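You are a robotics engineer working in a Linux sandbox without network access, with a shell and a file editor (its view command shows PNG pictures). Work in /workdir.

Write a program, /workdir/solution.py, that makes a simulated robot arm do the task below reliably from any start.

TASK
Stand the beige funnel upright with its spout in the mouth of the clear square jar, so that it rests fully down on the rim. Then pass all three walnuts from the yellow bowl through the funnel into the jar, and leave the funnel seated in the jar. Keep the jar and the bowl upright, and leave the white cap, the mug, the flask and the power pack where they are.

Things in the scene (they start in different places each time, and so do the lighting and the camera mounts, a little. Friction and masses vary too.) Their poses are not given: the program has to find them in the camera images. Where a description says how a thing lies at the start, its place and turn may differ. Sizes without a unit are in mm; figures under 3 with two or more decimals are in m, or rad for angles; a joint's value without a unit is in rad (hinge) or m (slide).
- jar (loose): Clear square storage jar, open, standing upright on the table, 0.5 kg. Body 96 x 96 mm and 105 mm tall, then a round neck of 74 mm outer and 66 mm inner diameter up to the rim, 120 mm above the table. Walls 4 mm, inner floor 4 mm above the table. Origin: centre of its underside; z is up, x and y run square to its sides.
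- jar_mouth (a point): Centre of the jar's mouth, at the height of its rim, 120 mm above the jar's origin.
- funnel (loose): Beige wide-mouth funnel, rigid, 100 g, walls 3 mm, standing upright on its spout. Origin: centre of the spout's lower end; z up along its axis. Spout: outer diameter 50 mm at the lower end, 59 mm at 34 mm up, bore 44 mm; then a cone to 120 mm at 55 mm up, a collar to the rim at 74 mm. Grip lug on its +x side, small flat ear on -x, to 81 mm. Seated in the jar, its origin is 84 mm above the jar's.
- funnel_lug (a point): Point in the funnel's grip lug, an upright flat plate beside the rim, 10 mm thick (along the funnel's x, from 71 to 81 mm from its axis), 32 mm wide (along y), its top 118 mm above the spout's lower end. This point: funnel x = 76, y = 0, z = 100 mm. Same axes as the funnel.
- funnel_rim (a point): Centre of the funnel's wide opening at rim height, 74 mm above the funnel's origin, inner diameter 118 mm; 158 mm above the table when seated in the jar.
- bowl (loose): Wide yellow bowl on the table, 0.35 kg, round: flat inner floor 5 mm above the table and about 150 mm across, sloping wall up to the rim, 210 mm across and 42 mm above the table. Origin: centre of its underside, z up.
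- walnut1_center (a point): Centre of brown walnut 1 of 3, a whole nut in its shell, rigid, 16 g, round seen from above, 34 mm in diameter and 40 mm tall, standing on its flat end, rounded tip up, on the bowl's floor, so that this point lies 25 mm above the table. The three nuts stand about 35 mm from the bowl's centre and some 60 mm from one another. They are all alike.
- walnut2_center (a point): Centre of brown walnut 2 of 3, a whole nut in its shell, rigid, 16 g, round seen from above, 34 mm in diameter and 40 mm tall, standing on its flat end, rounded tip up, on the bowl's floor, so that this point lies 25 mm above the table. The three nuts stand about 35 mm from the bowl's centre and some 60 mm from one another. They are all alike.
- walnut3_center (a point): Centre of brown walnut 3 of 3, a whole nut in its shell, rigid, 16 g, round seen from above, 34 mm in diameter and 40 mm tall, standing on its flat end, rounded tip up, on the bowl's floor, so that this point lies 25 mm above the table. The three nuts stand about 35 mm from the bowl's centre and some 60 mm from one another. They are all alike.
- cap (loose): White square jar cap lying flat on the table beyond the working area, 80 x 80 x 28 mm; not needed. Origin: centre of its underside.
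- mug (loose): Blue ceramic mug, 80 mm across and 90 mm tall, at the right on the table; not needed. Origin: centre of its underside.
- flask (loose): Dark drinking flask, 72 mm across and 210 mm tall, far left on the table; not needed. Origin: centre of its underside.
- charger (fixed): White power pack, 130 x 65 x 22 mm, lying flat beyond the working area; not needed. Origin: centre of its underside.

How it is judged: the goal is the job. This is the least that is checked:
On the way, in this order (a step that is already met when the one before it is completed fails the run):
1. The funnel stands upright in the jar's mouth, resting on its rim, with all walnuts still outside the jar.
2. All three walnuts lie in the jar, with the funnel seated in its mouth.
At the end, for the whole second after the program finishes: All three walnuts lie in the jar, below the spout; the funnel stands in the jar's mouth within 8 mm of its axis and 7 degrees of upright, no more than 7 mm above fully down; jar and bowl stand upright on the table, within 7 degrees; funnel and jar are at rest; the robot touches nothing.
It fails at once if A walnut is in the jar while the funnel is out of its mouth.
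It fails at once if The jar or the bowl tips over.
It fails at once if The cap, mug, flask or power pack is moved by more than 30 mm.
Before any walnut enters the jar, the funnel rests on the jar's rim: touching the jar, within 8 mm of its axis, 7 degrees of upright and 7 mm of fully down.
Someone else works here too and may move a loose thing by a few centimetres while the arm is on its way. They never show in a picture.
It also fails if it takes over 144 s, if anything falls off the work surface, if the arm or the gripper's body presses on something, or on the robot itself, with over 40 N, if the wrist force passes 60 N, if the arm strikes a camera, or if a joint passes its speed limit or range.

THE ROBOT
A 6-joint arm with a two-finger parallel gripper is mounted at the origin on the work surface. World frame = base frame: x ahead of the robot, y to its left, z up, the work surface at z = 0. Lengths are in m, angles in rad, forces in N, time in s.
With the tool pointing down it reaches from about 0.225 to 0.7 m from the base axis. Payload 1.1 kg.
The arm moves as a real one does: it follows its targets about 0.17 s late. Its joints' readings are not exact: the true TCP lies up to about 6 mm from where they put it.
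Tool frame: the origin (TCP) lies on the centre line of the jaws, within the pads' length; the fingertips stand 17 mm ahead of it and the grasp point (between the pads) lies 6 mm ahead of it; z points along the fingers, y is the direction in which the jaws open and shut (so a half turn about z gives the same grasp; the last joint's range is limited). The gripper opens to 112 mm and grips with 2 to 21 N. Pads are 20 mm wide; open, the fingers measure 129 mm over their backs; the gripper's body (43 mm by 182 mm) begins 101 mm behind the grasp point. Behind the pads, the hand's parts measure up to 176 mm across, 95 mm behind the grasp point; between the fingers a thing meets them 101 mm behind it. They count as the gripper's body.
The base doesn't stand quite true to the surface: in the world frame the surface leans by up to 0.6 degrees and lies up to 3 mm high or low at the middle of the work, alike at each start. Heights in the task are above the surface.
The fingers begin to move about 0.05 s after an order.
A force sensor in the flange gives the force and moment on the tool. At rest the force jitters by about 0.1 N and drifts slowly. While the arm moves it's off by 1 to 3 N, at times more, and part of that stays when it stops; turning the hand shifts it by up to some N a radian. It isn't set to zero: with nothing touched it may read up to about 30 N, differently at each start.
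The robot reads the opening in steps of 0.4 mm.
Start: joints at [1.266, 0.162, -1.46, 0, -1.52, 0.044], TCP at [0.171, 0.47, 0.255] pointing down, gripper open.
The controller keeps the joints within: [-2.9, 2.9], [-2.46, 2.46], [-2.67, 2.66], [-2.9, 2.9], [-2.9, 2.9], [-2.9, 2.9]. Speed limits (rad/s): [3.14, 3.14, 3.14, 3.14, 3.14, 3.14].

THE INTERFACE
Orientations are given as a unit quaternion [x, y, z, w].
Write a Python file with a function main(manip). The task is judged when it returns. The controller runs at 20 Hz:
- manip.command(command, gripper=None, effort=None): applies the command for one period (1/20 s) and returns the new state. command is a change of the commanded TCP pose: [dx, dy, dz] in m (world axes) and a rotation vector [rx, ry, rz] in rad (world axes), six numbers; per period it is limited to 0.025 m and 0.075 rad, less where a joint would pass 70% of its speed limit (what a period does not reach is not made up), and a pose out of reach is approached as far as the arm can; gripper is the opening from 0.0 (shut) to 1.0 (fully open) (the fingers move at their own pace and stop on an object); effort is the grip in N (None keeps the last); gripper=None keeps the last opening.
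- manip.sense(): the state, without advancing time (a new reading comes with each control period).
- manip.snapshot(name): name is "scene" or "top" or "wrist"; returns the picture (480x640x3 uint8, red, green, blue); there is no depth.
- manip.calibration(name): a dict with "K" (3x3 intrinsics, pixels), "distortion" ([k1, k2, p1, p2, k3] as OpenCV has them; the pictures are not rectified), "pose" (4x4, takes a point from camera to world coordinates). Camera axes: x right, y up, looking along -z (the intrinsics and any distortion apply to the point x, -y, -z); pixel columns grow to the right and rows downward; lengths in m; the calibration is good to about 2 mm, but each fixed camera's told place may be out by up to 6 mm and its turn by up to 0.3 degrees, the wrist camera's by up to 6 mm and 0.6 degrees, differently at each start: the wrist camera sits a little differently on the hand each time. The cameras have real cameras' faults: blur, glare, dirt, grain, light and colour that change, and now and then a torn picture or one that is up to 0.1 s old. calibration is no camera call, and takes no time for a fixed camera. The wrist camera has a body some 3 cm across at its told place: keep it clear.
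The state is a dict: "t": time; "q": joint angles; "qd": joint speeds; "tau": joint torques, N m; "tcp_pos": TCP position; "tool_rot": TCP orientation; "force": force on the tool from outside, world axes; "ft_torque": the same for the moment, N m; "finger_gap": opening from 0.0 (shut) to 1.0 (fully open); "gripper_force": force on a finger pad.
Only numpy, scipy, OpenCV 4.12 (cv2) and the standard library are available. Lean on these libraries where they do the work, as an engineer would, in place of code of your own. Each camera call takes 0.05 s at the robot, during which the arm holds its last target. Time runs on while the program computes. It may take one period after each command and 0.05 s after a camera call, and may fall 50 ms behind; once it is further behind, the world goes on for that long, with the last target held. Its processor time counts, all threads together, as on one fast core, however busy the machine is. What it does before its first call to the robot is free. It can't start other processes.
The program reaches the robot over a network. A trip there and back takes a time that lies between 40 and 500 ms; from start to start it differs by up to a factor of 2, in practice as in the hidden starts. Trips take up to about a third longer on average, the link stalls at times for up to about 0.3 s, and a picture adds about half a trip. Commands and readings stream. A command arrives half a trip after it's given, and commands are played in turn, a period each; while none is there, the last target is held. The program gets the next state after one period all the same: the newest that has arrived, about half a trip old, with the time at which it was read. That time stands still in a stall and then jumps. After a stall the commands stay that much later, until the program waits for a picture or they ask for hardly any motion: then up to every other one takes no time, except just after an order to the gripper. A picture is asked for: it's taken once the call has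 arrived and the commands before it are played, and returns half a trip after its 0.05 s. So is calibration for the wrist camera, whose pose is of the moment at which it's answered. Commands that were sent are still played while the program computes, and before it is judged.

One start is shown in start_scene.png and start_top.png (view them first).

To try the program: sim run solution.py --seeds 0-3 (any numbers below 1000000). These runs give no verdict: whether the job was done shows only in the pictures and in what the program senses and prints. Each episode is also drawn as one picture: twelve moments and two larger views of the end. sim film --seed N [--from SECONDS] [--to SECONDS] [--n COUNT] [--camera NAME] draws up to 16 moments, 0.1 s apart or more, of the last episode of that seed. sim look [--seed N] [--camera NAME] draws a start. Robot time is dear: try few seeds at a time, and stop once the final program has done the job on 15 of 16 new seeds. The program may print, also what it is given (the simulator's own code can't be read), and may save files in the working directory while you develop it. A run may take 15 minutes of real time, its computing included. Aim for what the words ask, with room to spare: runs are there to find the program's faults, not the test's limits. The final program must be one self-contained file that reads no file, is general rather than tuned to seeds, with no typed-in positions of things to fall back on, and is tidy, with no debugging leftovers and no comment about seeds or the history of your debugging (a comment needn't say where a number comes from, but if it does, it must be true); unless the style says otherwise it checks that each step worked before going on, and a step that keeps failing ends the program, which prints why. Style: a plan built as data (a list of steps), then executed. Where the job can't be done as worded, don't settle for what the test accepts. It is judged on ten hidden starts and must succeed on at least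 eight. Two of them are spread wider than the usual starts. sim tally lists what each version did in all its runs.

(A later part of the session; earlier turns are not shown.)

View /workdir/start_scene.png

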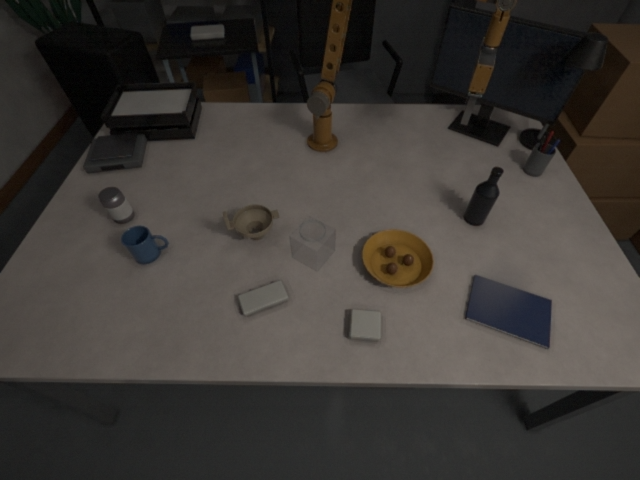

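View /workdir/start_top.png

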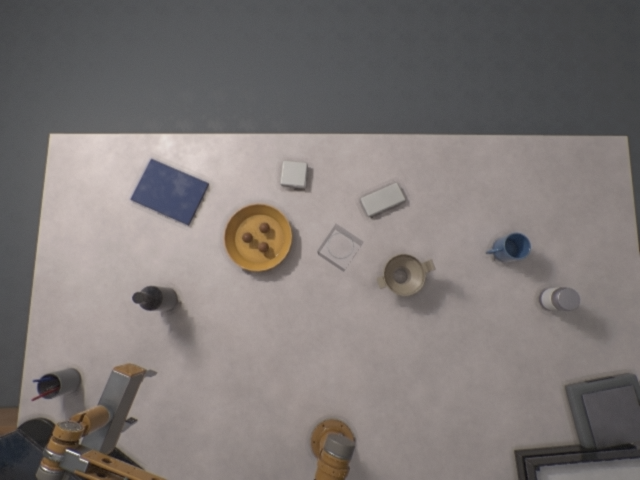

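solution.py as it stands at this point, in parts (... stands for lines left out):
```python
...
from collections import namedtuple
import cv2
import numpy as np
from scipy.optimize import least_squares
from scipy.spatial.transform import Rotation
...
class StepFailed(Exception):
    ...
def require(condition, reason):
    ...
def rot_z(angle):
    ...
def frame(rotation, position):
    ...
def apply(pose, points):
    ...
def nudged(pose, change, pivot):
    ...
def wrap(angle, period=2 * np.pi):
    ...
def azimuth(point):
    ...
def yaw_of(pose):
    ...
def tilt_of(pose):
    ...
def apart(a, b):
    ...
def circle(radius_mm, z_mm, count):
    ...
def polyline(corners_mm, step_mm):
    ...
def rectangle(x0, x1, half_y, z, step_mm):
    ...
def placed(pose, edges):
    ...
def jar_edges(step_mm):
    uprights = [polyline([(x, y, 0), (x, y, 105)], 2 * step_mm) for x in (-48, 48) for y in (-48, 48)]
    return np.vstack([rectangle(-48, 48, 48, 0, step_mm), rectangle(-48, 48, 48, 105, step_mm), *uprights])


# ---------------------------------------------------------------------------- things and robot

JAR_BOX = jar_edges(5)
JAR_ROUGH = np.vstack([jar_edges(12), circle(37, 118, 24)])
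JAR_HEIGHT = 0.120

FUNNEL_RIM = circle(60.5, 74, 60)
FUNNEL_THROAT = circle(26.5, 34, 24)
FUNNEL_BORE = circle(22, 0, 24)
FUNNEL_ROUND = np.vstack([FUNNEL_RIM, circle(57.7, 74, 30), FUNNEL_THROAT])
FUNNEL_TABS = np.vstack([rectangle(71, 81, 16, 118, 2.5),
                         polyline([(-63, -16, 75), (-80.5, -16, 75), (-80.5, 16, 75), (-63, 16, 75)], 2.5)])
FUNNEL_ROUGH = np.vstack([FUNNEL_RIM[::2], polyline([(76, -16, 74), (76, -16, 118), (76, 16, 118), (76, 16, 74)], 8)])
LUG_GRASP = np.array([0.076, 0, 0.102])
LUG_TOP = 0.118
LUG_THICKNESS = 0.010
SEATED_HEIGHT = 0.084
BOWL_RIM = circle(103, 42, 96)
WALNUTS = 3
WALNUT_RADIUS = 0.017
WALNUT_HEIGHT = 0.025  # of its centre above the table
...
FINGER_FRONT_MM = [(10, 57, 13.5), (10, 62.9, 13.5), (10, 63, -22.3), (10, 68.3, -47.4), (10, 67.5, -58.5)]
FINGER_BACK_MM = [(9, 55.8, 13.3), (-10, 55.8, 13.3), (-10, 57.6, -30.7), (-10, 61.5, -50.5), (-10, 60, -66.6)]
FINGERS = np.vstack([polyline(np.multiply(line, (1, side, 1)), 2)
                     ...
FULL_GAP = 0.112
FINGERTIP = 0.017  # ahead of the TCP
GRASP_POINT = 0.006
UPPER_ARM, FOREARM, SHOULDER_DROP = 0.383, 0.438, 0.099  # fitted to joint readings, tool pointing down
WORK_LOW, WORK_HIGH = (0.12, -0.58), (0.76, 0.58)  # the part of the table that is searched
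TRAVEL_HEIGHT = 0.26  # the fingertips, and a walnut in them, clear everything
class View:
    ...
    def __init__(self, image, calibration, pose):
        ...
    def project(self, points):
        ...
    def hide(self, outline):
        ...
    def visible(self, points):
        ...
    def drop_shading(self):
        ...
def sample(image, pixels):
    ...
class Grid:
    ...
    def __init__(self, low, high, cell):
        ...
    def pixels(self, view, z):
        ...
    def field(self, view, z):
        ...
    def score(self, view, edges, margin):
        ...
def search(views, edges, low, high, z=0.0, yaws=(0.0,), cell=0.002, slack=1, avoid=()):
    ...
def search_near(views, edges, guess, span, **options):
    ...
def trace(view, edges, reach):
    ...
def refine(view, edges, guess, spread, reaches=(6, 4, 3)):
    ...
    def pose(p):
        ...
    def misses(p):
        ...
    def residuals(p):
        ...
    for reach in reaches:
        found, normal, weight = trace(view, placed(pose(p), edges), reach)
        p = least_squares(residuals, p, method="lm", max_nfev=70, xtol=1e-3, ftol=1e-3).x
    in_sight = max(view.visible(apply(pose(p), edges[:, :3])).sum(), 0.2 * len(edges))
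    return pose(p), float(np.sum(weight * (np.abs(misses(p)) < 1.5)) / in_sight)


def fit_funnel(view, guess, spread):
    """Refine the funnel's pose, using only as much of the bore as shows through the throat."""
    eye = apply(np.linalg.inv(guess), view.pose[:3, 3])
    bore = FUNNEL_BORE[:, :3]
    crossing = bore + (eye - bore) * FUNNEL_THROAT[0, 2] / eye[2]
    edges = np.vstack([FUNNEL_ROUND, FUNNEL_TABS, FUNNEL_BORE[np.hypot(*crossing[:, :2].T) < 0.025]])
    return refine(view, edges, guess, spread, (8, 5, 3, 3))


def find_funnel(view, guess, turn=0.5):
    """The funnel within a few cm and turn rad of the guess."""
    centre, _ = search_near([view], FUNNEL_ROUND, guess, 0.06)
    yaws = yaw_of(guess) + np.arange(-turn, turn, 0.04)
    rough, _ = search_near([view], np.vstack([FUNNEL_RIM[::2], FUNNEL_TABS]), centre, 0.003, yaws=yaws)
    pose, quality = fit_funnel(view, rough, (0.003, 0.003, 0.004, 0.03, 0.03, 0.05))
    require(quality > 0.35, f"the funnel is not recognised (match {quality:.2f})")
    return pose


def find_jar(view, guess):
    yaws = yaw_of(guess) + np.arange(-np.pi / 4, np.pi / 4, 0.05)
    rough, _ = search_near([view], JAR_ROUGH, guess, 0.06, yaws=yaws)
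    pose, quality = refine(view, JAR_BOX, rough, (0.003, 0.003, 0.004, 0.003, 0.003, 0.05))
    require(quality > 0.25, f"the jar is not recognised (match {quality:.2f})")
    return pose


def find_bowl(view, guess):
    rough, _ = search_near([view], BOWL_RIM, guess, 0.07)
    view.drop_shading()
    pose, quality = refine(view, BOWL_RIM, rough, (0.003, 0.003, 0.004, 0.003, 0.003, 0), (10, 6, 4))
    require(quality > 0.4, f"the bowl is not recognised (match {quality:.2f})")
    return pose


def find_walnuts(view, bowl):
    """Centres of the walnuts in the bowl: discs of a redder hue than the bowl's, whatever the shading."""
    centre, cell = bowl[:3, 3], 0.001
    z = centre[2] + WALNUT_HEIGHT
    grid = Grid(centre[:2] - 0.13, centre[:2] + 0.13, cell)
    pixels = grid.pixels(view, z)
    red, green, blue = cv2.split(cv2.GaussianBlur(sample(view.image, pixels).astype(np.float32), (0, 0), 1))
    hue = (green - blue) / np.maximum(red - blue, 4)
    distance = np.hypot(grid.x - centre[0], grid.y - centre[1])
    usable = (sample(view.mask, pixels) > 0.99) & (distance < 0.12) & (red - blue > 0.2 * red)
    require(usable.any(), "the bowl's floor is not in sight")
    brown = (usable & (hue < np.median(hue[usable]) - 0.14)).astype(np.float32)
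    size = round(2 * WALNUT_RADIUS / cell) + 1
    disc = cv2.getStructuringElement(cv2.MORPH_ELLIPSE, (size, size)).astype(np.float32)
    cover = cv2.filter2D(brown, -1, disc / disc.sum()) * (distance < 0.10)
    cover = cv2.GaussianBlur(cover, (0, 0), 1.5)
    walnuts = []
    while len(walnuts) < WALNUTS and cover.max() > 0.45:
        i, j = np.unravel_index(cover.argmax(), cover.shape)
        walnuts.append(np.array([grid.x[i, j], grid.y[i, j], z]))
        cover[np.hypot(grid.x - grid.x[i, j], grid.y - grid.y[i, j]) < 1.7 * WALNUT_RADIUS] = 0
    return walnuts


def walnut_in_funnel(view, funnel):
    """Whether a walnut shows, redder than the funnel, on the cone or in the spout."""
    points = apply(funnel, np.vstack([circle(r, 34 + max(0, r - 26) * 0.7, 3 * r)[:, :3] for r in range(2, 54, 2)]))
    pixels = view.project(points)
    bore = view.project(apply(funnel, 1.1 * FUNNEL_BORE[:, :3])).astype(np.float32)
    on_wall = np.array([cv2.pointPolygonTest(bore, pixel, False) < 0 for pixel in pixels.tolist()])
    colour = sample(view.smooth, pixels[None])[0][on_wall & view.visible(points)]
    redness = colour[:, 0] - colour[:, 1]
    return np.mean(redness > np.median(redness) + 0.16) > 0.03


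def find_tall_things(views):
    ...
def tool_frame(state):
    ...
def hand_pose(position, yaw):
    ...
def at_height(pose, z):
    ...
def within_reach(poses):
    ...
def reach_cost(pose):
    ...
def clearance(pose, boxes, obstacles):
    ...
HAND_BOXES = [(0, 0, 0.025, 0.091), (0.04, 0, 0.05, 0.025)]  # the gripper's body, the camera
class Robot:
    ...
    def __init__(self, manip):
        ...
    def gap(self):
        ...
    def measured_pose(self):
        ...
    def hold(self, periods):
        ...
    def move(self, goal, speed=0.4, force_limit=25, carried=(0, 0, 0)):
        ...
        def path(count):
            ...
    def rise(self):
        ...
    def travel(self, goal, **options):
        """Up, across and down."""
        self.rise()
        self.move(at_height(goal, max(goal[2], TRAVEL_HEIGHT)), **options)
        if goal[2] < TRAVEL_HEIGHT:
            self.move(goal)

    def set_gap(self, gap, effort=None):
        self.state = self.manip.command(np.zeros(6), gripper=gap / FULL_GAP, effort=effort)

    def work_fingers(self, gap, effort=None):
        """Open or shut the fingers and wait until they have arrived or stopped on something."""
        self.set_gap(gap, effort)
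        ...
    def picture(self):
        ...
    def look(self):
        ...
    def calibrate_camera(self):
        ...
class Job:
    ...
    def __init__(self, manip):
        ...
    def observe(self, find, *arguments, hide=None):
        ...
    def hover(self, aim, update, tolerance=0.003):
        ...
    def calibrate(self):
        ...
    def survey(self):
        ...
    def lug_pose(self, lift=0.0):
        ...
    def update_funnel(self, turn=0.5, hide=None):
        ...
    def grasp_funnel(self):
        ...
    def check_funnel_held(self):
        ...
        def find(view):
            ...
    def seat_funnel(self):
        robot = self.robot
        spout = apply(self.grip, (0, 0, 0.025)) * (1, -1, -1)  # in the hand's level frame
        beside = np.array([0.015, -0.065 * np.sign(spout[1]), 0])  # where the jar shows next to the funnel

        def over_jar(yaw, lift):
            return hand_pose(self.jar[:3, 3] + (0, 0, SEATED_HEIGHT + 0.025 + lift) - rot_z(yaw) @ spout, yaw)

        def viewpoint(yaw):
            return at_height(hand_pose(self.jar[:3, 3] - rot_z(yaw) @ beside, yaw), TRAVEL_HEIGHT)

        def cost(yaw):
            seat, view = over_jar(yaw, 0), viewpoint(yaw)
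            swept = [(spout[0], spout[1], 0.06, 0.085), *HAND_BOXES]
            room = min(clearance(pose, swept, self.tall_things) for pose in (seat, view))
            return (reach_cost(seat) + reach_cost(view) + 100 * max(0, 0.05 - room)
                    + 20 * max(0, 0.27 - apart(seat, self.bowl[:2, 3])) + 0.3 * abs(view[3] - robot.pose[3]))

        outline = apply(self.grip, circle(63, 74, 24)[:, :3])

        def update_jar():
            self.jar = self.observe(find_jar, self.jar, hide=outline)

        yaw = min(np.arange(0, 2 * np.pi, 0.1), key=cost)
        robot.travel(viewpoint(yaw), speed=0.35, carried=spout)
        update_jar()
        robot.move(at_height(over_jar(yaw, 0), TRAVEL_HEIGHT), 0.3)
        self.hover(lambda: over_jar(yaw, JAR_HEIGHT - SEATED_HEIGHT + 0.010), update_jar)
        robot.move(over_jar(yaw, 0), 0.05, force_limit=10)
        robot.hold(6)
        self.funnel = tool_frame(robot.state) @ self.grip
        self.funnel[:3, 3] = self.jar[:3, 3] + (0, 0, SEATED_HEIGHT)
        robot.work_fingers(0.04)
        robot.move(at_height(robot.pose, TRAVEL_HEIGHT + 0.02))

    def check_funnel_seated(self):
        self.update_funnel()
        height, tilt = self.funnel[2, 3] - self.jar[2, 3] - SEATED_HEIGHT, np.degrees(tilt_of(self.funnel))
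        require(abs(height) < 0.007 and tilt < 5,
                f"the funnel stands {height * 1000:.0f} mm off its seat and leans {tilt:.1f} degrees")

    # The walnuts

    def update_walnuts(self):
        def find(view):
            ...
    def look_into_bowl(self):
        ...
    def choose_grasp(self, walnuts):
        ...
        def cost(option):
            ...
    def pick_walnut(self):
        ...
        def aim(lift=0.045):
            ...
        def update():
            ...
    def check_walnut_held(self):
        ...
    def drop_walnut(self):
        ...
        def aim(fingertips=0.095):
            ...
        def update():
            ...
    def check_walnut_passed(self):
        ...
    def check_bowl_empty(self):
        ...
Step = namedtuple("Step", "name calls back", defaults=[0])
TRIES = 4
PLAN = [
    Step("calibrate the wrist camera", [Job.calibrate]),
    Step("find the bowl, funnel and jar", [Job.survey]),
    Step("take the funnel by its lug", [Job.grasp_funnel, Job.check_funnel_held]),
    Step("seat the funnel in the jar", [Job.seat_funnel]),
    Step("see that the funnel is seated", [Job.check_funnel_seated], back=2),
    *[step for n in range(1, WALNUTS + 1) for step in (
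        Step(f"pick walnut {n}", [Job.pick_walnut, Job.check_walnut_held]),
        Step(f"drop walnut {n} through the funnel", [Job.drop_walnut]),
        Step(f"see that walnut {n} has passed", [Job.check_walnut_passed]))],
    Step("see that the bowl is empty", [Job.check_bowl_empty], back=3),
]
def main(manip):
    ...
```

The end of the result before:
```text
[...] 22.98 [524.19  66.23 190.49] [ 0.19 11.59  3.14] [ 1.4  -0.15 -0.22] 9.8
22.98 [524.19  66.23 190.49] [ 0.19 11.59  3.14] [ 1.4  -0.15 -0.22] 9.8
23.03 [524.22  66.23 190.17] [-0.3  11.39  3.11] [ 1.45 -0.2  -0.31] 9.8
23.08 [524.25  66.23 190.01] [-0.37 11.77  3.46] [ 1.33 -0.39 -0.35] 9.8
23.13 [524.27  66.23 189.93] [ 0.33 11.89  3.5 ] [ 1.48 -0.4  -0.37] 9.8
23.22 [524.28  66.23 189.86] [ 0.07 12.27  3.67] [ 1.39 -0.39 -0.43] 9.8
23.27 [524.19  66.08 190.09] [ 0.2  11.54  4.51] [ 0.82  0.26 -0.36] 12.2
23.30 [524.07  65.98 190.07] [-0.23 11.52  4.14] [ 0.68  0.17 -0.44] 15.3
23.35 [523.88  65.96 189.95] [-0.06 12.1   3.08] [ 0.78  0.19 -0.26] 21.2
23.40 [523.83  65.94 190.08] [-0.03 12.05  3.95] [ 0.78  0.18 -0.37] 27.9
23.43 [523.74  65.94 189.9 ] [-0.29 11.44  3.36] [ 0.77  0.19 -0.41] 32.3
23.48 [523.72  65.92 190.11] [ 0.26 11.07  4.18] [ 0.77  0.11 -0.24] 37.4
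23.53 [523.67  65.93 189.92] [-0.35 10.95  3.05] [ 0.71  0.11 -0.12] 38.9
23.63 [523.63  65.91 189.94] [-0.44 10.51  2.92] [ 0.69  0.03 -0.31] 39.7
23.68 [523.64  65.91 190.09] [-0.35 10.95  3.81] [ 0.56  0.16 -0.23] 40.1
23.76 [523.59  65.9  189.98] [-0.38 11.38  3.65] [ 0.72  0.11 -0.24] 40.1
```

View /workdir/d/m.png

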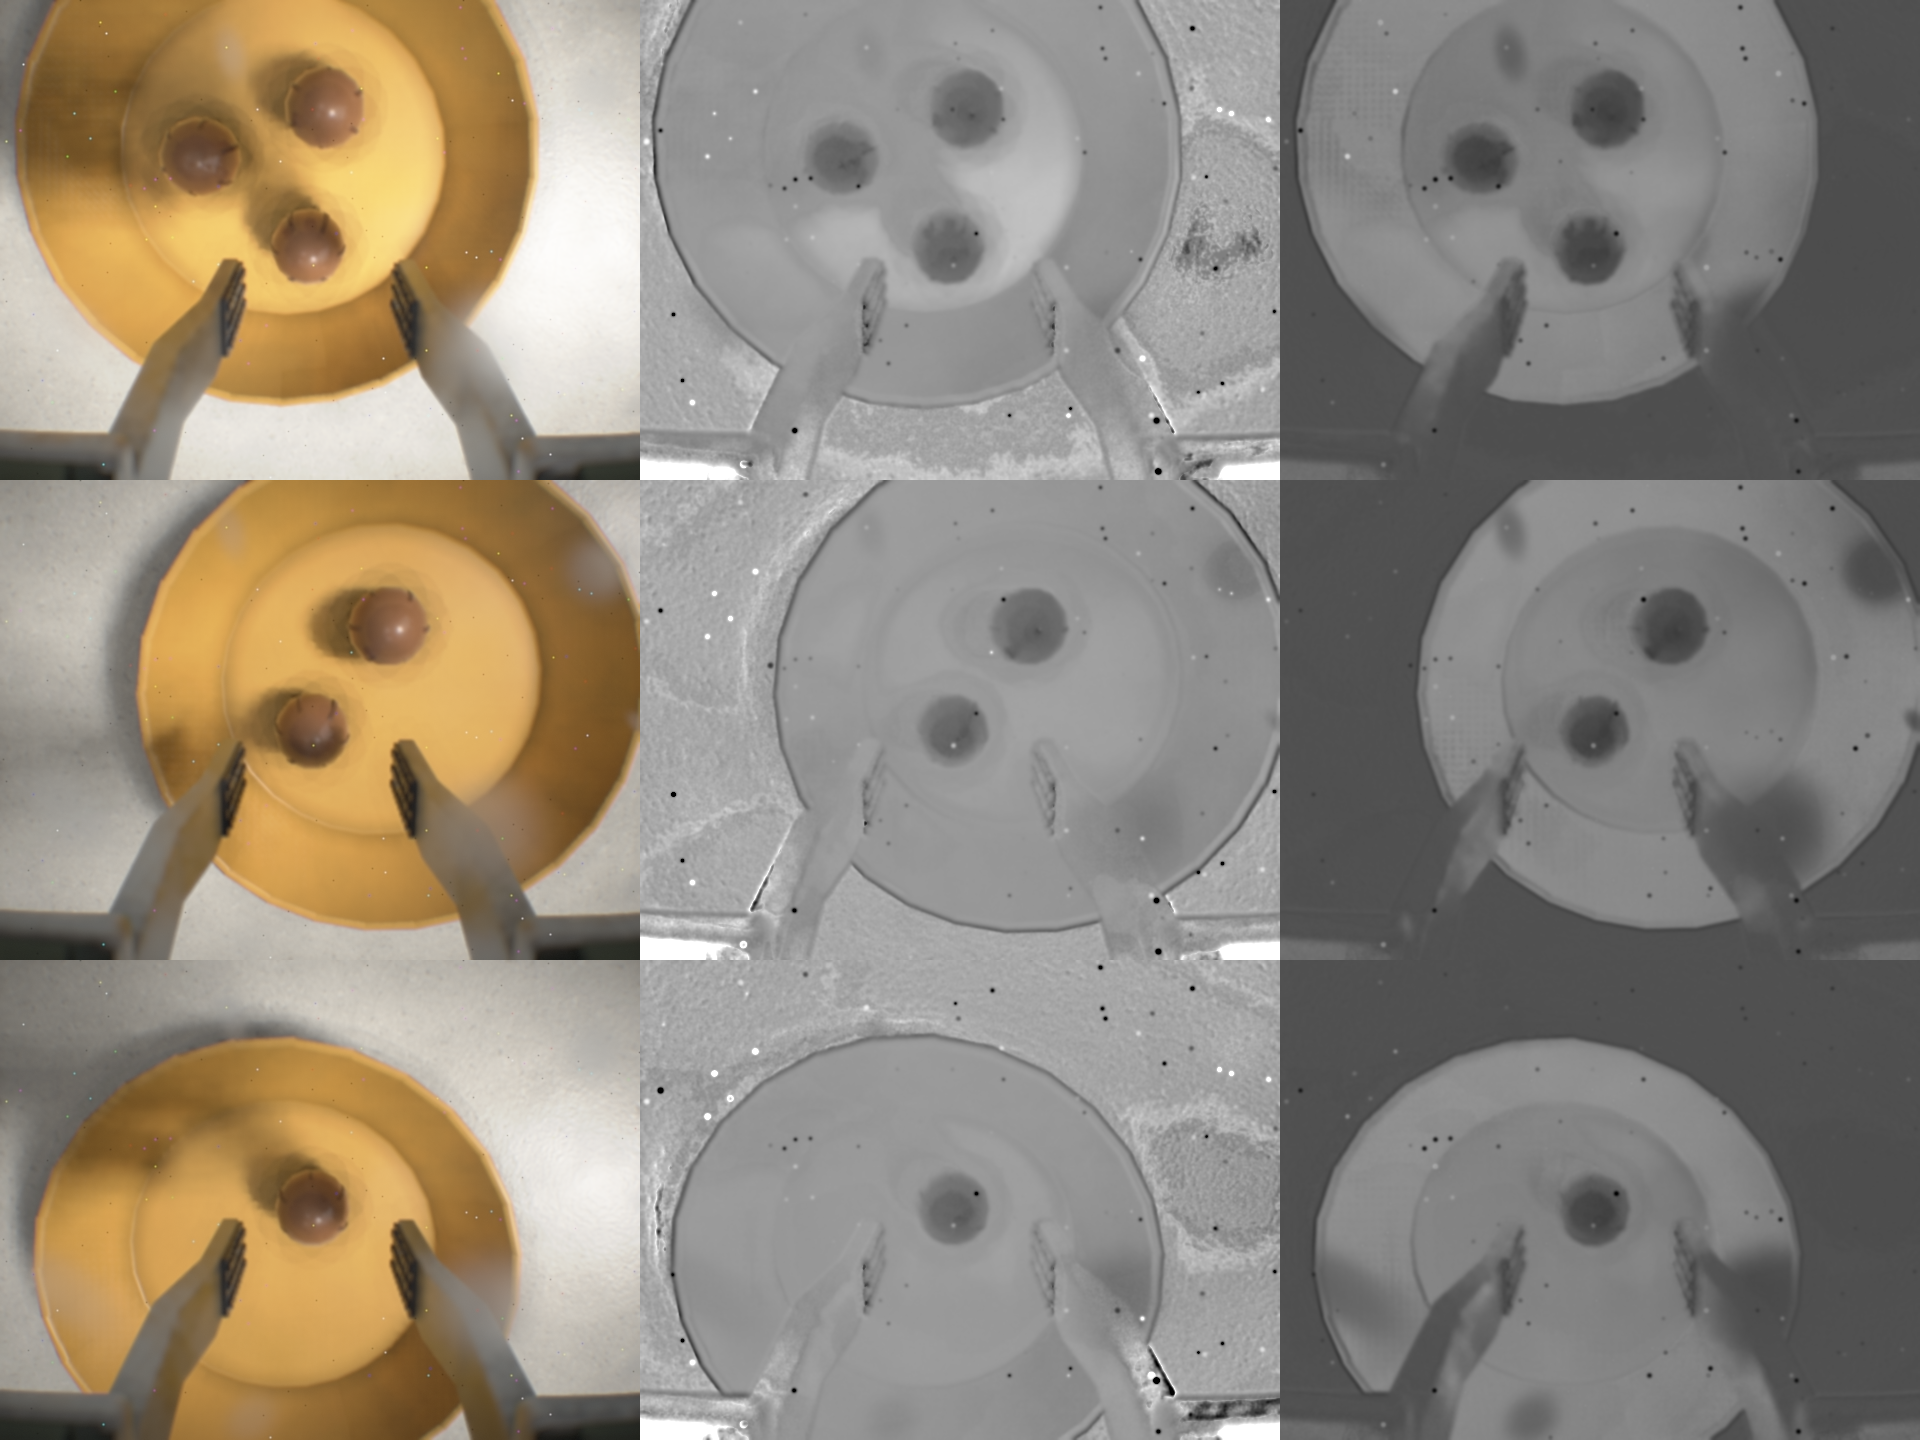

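```bash
cd /workdir; cat > t6.py <<'E'
import pickle,sys
from solution import *
np.set_printoptions(precision=2,suppress=True,linewidth=160)
o=pickle.load(open('d/r_8.pkl','rb'));c=o['cal']['wrist'][0]
out=[]
for e in o['log']:
    if e['i'] in (3,5,7,10,19,20) :
        im=o['pics'][e['i']][1];v=View(im,c,e['cam'])
        U=v.project(apply(e['pose'],e['edges'][:,:3]));ce=(U.max(0)+U.min(0))/2;k=600/np.ptp(U,axis=0).max()
        A=np.array([[k,0,320-k*ce[0]],[0,k,320-k*ce[1]]]);x=cv2.warpAffine(cv2.normalize(im[...,::-1],None,0,255,cv2.NORM_MINMAX),A,(640,640),flags=cv2.INTER_CUBIC)
        for u in U*k+A[:,2]:cv2.circle(x,(round(u[0]),round(u[1])),1,(0,0,255),-1)
        out.append(x)
cv2.imwrite('d/m.png',np.vstack([np.hstack(out[:3]),np.hstack(out[3:])]))
E
python3 t6.py
```

View /workdir/d/m.png

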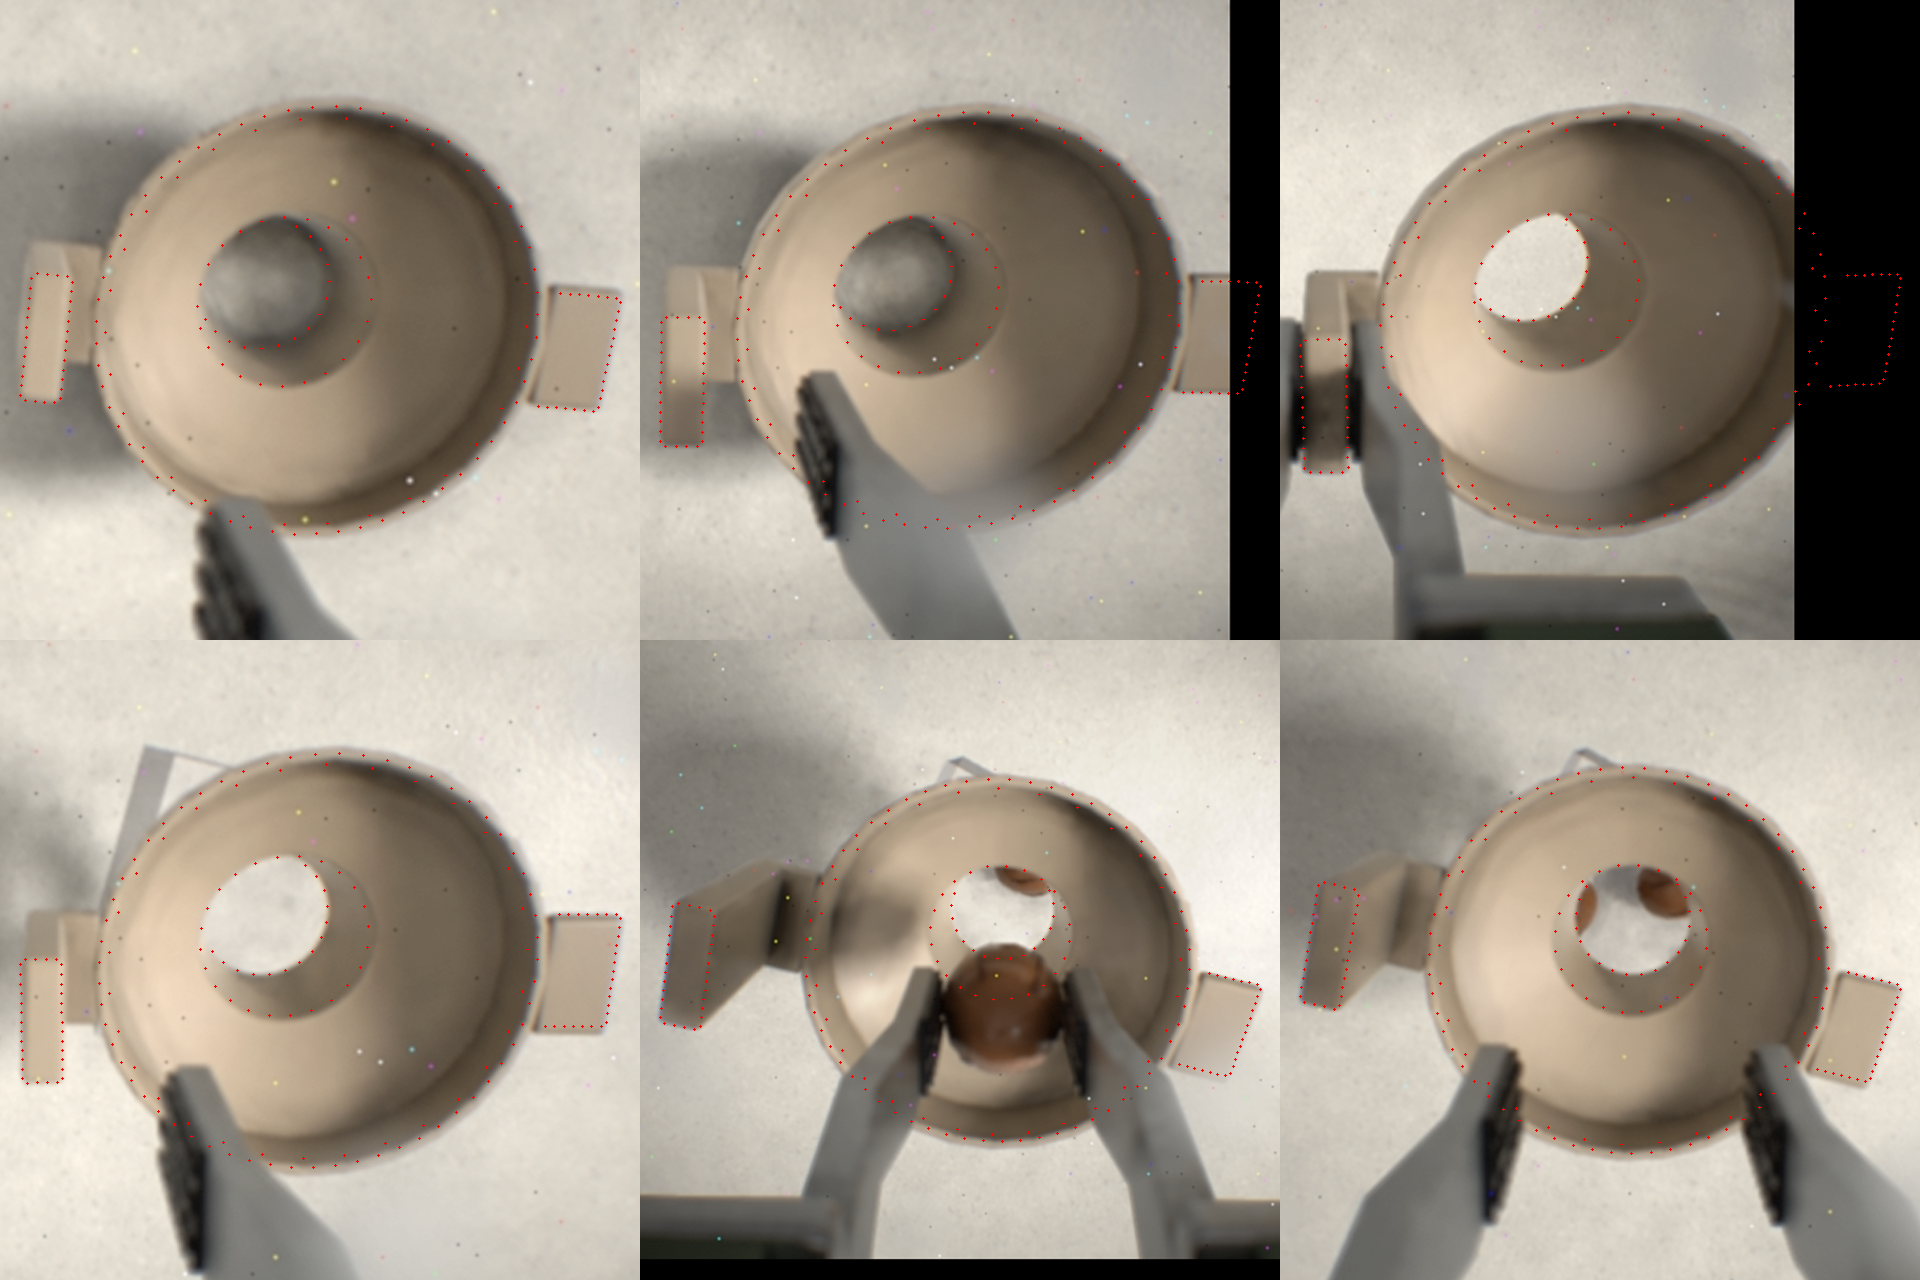

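```bash
cd /workdir; python3 - <<'E'
s=open('solution.py').read()
def rep(a,b):
    global s
    assert s.count(a)==1,a
    s=s.replace(a,b)
rep("FUNNEL_RIM = circle(60.5, 74, 60)\n","FUNNEL_RIM = circle(60.5, 74, 60)  # between its inner and outer edge\n")
rep("np.vstack([FUNNEL_RIM, circle(57.7, 74, 30), FUNNEL_THROAT])","np.vstack([circle(61.8, 74, 48), circle(58.8, 74, 48), FUNNEL_THROAT])")
rep("[(-63, -16, 75), (-80.5, -16, 75), (-80.5, 16, 75), (-63, 16, 75)]","[(-64, -17, 74), (-81, -17, 74), (-81, 17, 74), (-64, 17, 74)]")
rep('''    return refine(view, edges, guess, spread, (8, 5, 3, 3))
''','''    # The rim's two edges lie close together, so several starting heights are tried.
    fits = [refine(view, edges, frame(np.eye(3), (0, 0, dz)) @ guess, spread, (5, 3, 3)) for dz in (-0.005, 0, 0.005)]
    return max(fits, key=lambda fit: fit[1])
''')
a=s.index("def find_walnuts");b=s.index("def walnut_in_funnel")
s=s[:a]+'''def find_walnuts(view, bowl):
    """Centres of the walnuts in the bowl: sharp-edged discs of a redder hue than their surroundings."""
    centre, cell = bowl[:3, 3], 0.001
    z = centre[2] + WALNUT_HEIGHT
    grid = Grid(centre[:2] - 0.13, centre[:2] + 0.13, cell)
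    pixels = grid.pixels(view, z)
    red, green, blue = cv2.split(cv2.GaussianBlur(sample(view.image, pixels).astype(np.float32), (0, 0), 1))
    hue = (green - blue) / np.maximum(red - blue, 4)
    usable = (sample(view.mask, pixels) > 0.99) & (red - blue > 0.12 * red)
    contrast, count = np.zeros_like(hue), np.zeros_like(hue)
    spokes = circle(1000 * WALNUT_RADIUS, 0, 24)[:, :2] / cell
    for spoke in spokes:
        (inner, inner_ok), (outer, outer_ok) = (
            [np.roll(image, np.round(-share * spoke).astype(int), (0, 1)) for image in (hue, usable)]
            for share in (0.78, 1.18))
        contrast += (inner_ok & outer_ok) * np.tanh((outer - inner) / 0.1)
        count += inner_ok & outer_ok
    score = cv2.GaussianBlur(contrast / np.maximum(count, 0.7 * len(spokes)), (0, 0), 1.5)
    score[np.hypot(grid.x - centre[0], grid.y - centre[1]) > 0.09] = 0
    walnuts = []
    while len(walnuts) < WALNUTS and score.max() > 0.4:
        i, j = np.unravel_index(score.argmax(), score.shape)
        walnuts.append(np.array([grid.x[i, j], grid.y[i, j], z]))
        score[np.hypot(grid.x - grid.x[i, j], grid.y - grid.y[i, j]) < 1.7 * WALNUT_RADIUS] = 0
    return walnuts


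'''+s[b:]
rep('''def find_bowl(''','''def jar_stayed(view, jar):
    """Whether the part of the jar that shows beside the held funnel is still where it was."""
    pose, quality = refine(view, JAR_BOX, jar, (0.003, 0.003, 0, 0, 0, 0.02))
    return quality > 0.3 and apart(pose[:2, 3], jar[:2, 3]) < 0.003


def find_bowl(''')
rep('''    def set_gap(''','''    def lower_until_touch(self, lowest, speed, moment):
        """Go straight down until the wrist's moment changes; returns the height of the touch, or None."""
        moments, waited = [], 0
        for _ in range(4):
            self.hold(1)
            moments.append(self.state["ft_torque"][:2])
        at_rest = np.mean(moments, 0)
        while waited < 16 and self.state["tcp_pos"][2] > lowest + 0.0015:
            step = np.clip(self.pose[2] - lowest, 0, speed / 20)
            waited += step == 0
            self.state = self.manip.command([0, 0, -step, 0, 0, 0])
            self.pose = at_height(self.pose, self.pose[2] - step)
            moments.append(self.state["ft_torque"][:2])
            if np.linalg.norm(np.mean(moments[-2:], 0) - at_rest) > moment:
                return self.state["tcp_pos"][2]
        return None

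    def set_gap(''')
a=s.index("        outline = apply(self.grip, circle(63");b=s.index("    def check_funnel_seated")
s=s[:a]+'''        outline = apply(self.grip, circle(63, 74, 24)[:, :3])
        robot.rise()
        yaw = min(np.arange(0, 2 * np.pi, 0.1), key=cost)
        robot.travel(viewpoint(yaw), speed=0.35, carried=spout)
        self.jar = self.observe(find_jar, self.jar, hide=outline)
        robot.move(at_height(over_jar(yaw, 0), TRAVEL_HEIGHT), 0.3)
        robot.move(over_jar(yaw, JAR_HEIGHT - SEATED_HEIGHT + 0.010))
        require(self.observe(jar_stayed, self.jar, hide=outline), "the jar is no longer under the spout")
        seat = over_jar(yaw, 0)
        robot.move(at_height(seat, robot.pose[2]))
        early = robot.lower_until_touch(seat[2] + 0.005, 0.025, 0.12)
        require(early is None, "the spout touched the jar on its way in")
        touch = robot.lower_until_touch(seat[2] - 0.010, 0.006, 0.06)
        require(touch is not None, "the funnel did not come to rest on the rim")
        robot.move(at_height(seat, touch))
        robot.hold(3)
        self.funnel = tool_frame(robot.state) @ self.grip
        self.funnel[:3, 3] = self.jar[:3, 3] + (0, 0, SEATED_HEIGHT)
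        robot.work_fingers(0.04)
        robot.move(at_height(robot.pose, TRAVEL_HEIGHT + 0.02))

'''+s[b:]
open('solution.py','w').write(s)
E
cat > replay.py <<'E'
import pickle,sys,time
import solution as S
from solution import *
np.set_printoptions(precision=1,suppress=True,linewidth=160)
for sd in sys.argv[1:]:
  o=pickle.load(open(f'd/r_{sd}.pkl','rb'));c=o['cal']['wrist'][0];done=set()
  for e in o['log']:
    if (e['i'],e['k']) in done: continue
    done.add((e['i'],e['k']))
    v=View(o['pics'][e['i']][1],c,e['cam']);v.mask=e['mask'].astype(np.float32);t=time.process_time()
    if e['k']=='nuts': print(e['i'],*[w*1000 for w in find_walnuts(v,e['bowl'])])
    elif e['k'] in('fit_funnel','<listcomp>'):
        p,q=fit_funnel(v,e['guess'],(0.003, 0.003, 0.004, 0.03, 0.03, 0.05));print(e['i'],p[:3,3]*1000,np.degrees(p[:2,2]),'%.1f q %.2f t %.2f'%(np.degrees(yaw_of(p)),q,time.process_time()-t),walnut_in_funnel(v,p))
E
OMP_NUM_THREADS=1 python3 replay.py 8
```

```text
3 [417.6 281.8  -5.8] [ 0.4 -0.5] 45.6 q 0.69 t 0.07 False
4 [426.8 295.   -4.6] [-0.  -0.9] 45.6 q 0.69 t 0.10 False
5 [427.  294.1  -3. ] [0.4 0.3] 46.0 q 0.71 t 0.10 False
6 [427.5 294.3  -3.2] [-0.   0.4] 45.3 q 0.71 t 0.07 False
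7 [427.1 294.5 155.8] [1.1 0.9] 46.5 q 0.68 t 0.08 False
10 [470.6  11.   81.5] [-0.8  2. ] 45.3 q 0.72 t 0.07 False
11 [ 454.8 -288.6   23.9] [ 507.8 -320.6   23.9] [ 511.8 -263.6   23.9]
12 [ 456.8 -286.6   23.9] [ 508.8 -318.6   23.9] [ 512.8 -261.6   23.9]
13 [470.1  10.1  79.4] [-1.4  1.1] 45.0 q 0.77 t 0.06 False
14 [466.7  11.7  75.7] [0.6 1.6] 45.9 q 0.58 t 0.08 False
15 [466.3  11.3  75. ] [0.3 1.3] 45.5 q 0.57 t 0.08 False
16 [ 507.6 -320.3   23.8] [ 511.6 -263.3   23.8]
17 [ 509.6 -319.3   23.8] [ 513.6 -263.3   23.8]
18 [469.5  10.6  79. ] [-0.5  1.8] 45.1 q 0.79 t 0.06 False
19 [469.   11.6  78.7] [-0.2  1.6] 45.5 q 0.76 t 0.08 False
20 [469.6  10.8  80.3] [-0.3  1.8] 45.2 q 0.78 t 0.06 False
21 [ 507.6 -320.    23.7]
22 [ 509.6 -320.    23.7]
23 [469.3   9.7  79.5] [-0.5  2. ] 45.1 q 0.78 t 0.08 False
24 [469.6  10.4  79.7] [-0.8  1.8] 45.4 q 0.76 t 0.09 False
25 [469.5   9.8  80.7] [-0.3  2.1] 45.1 q 0.74 t 0.08 False
26
```

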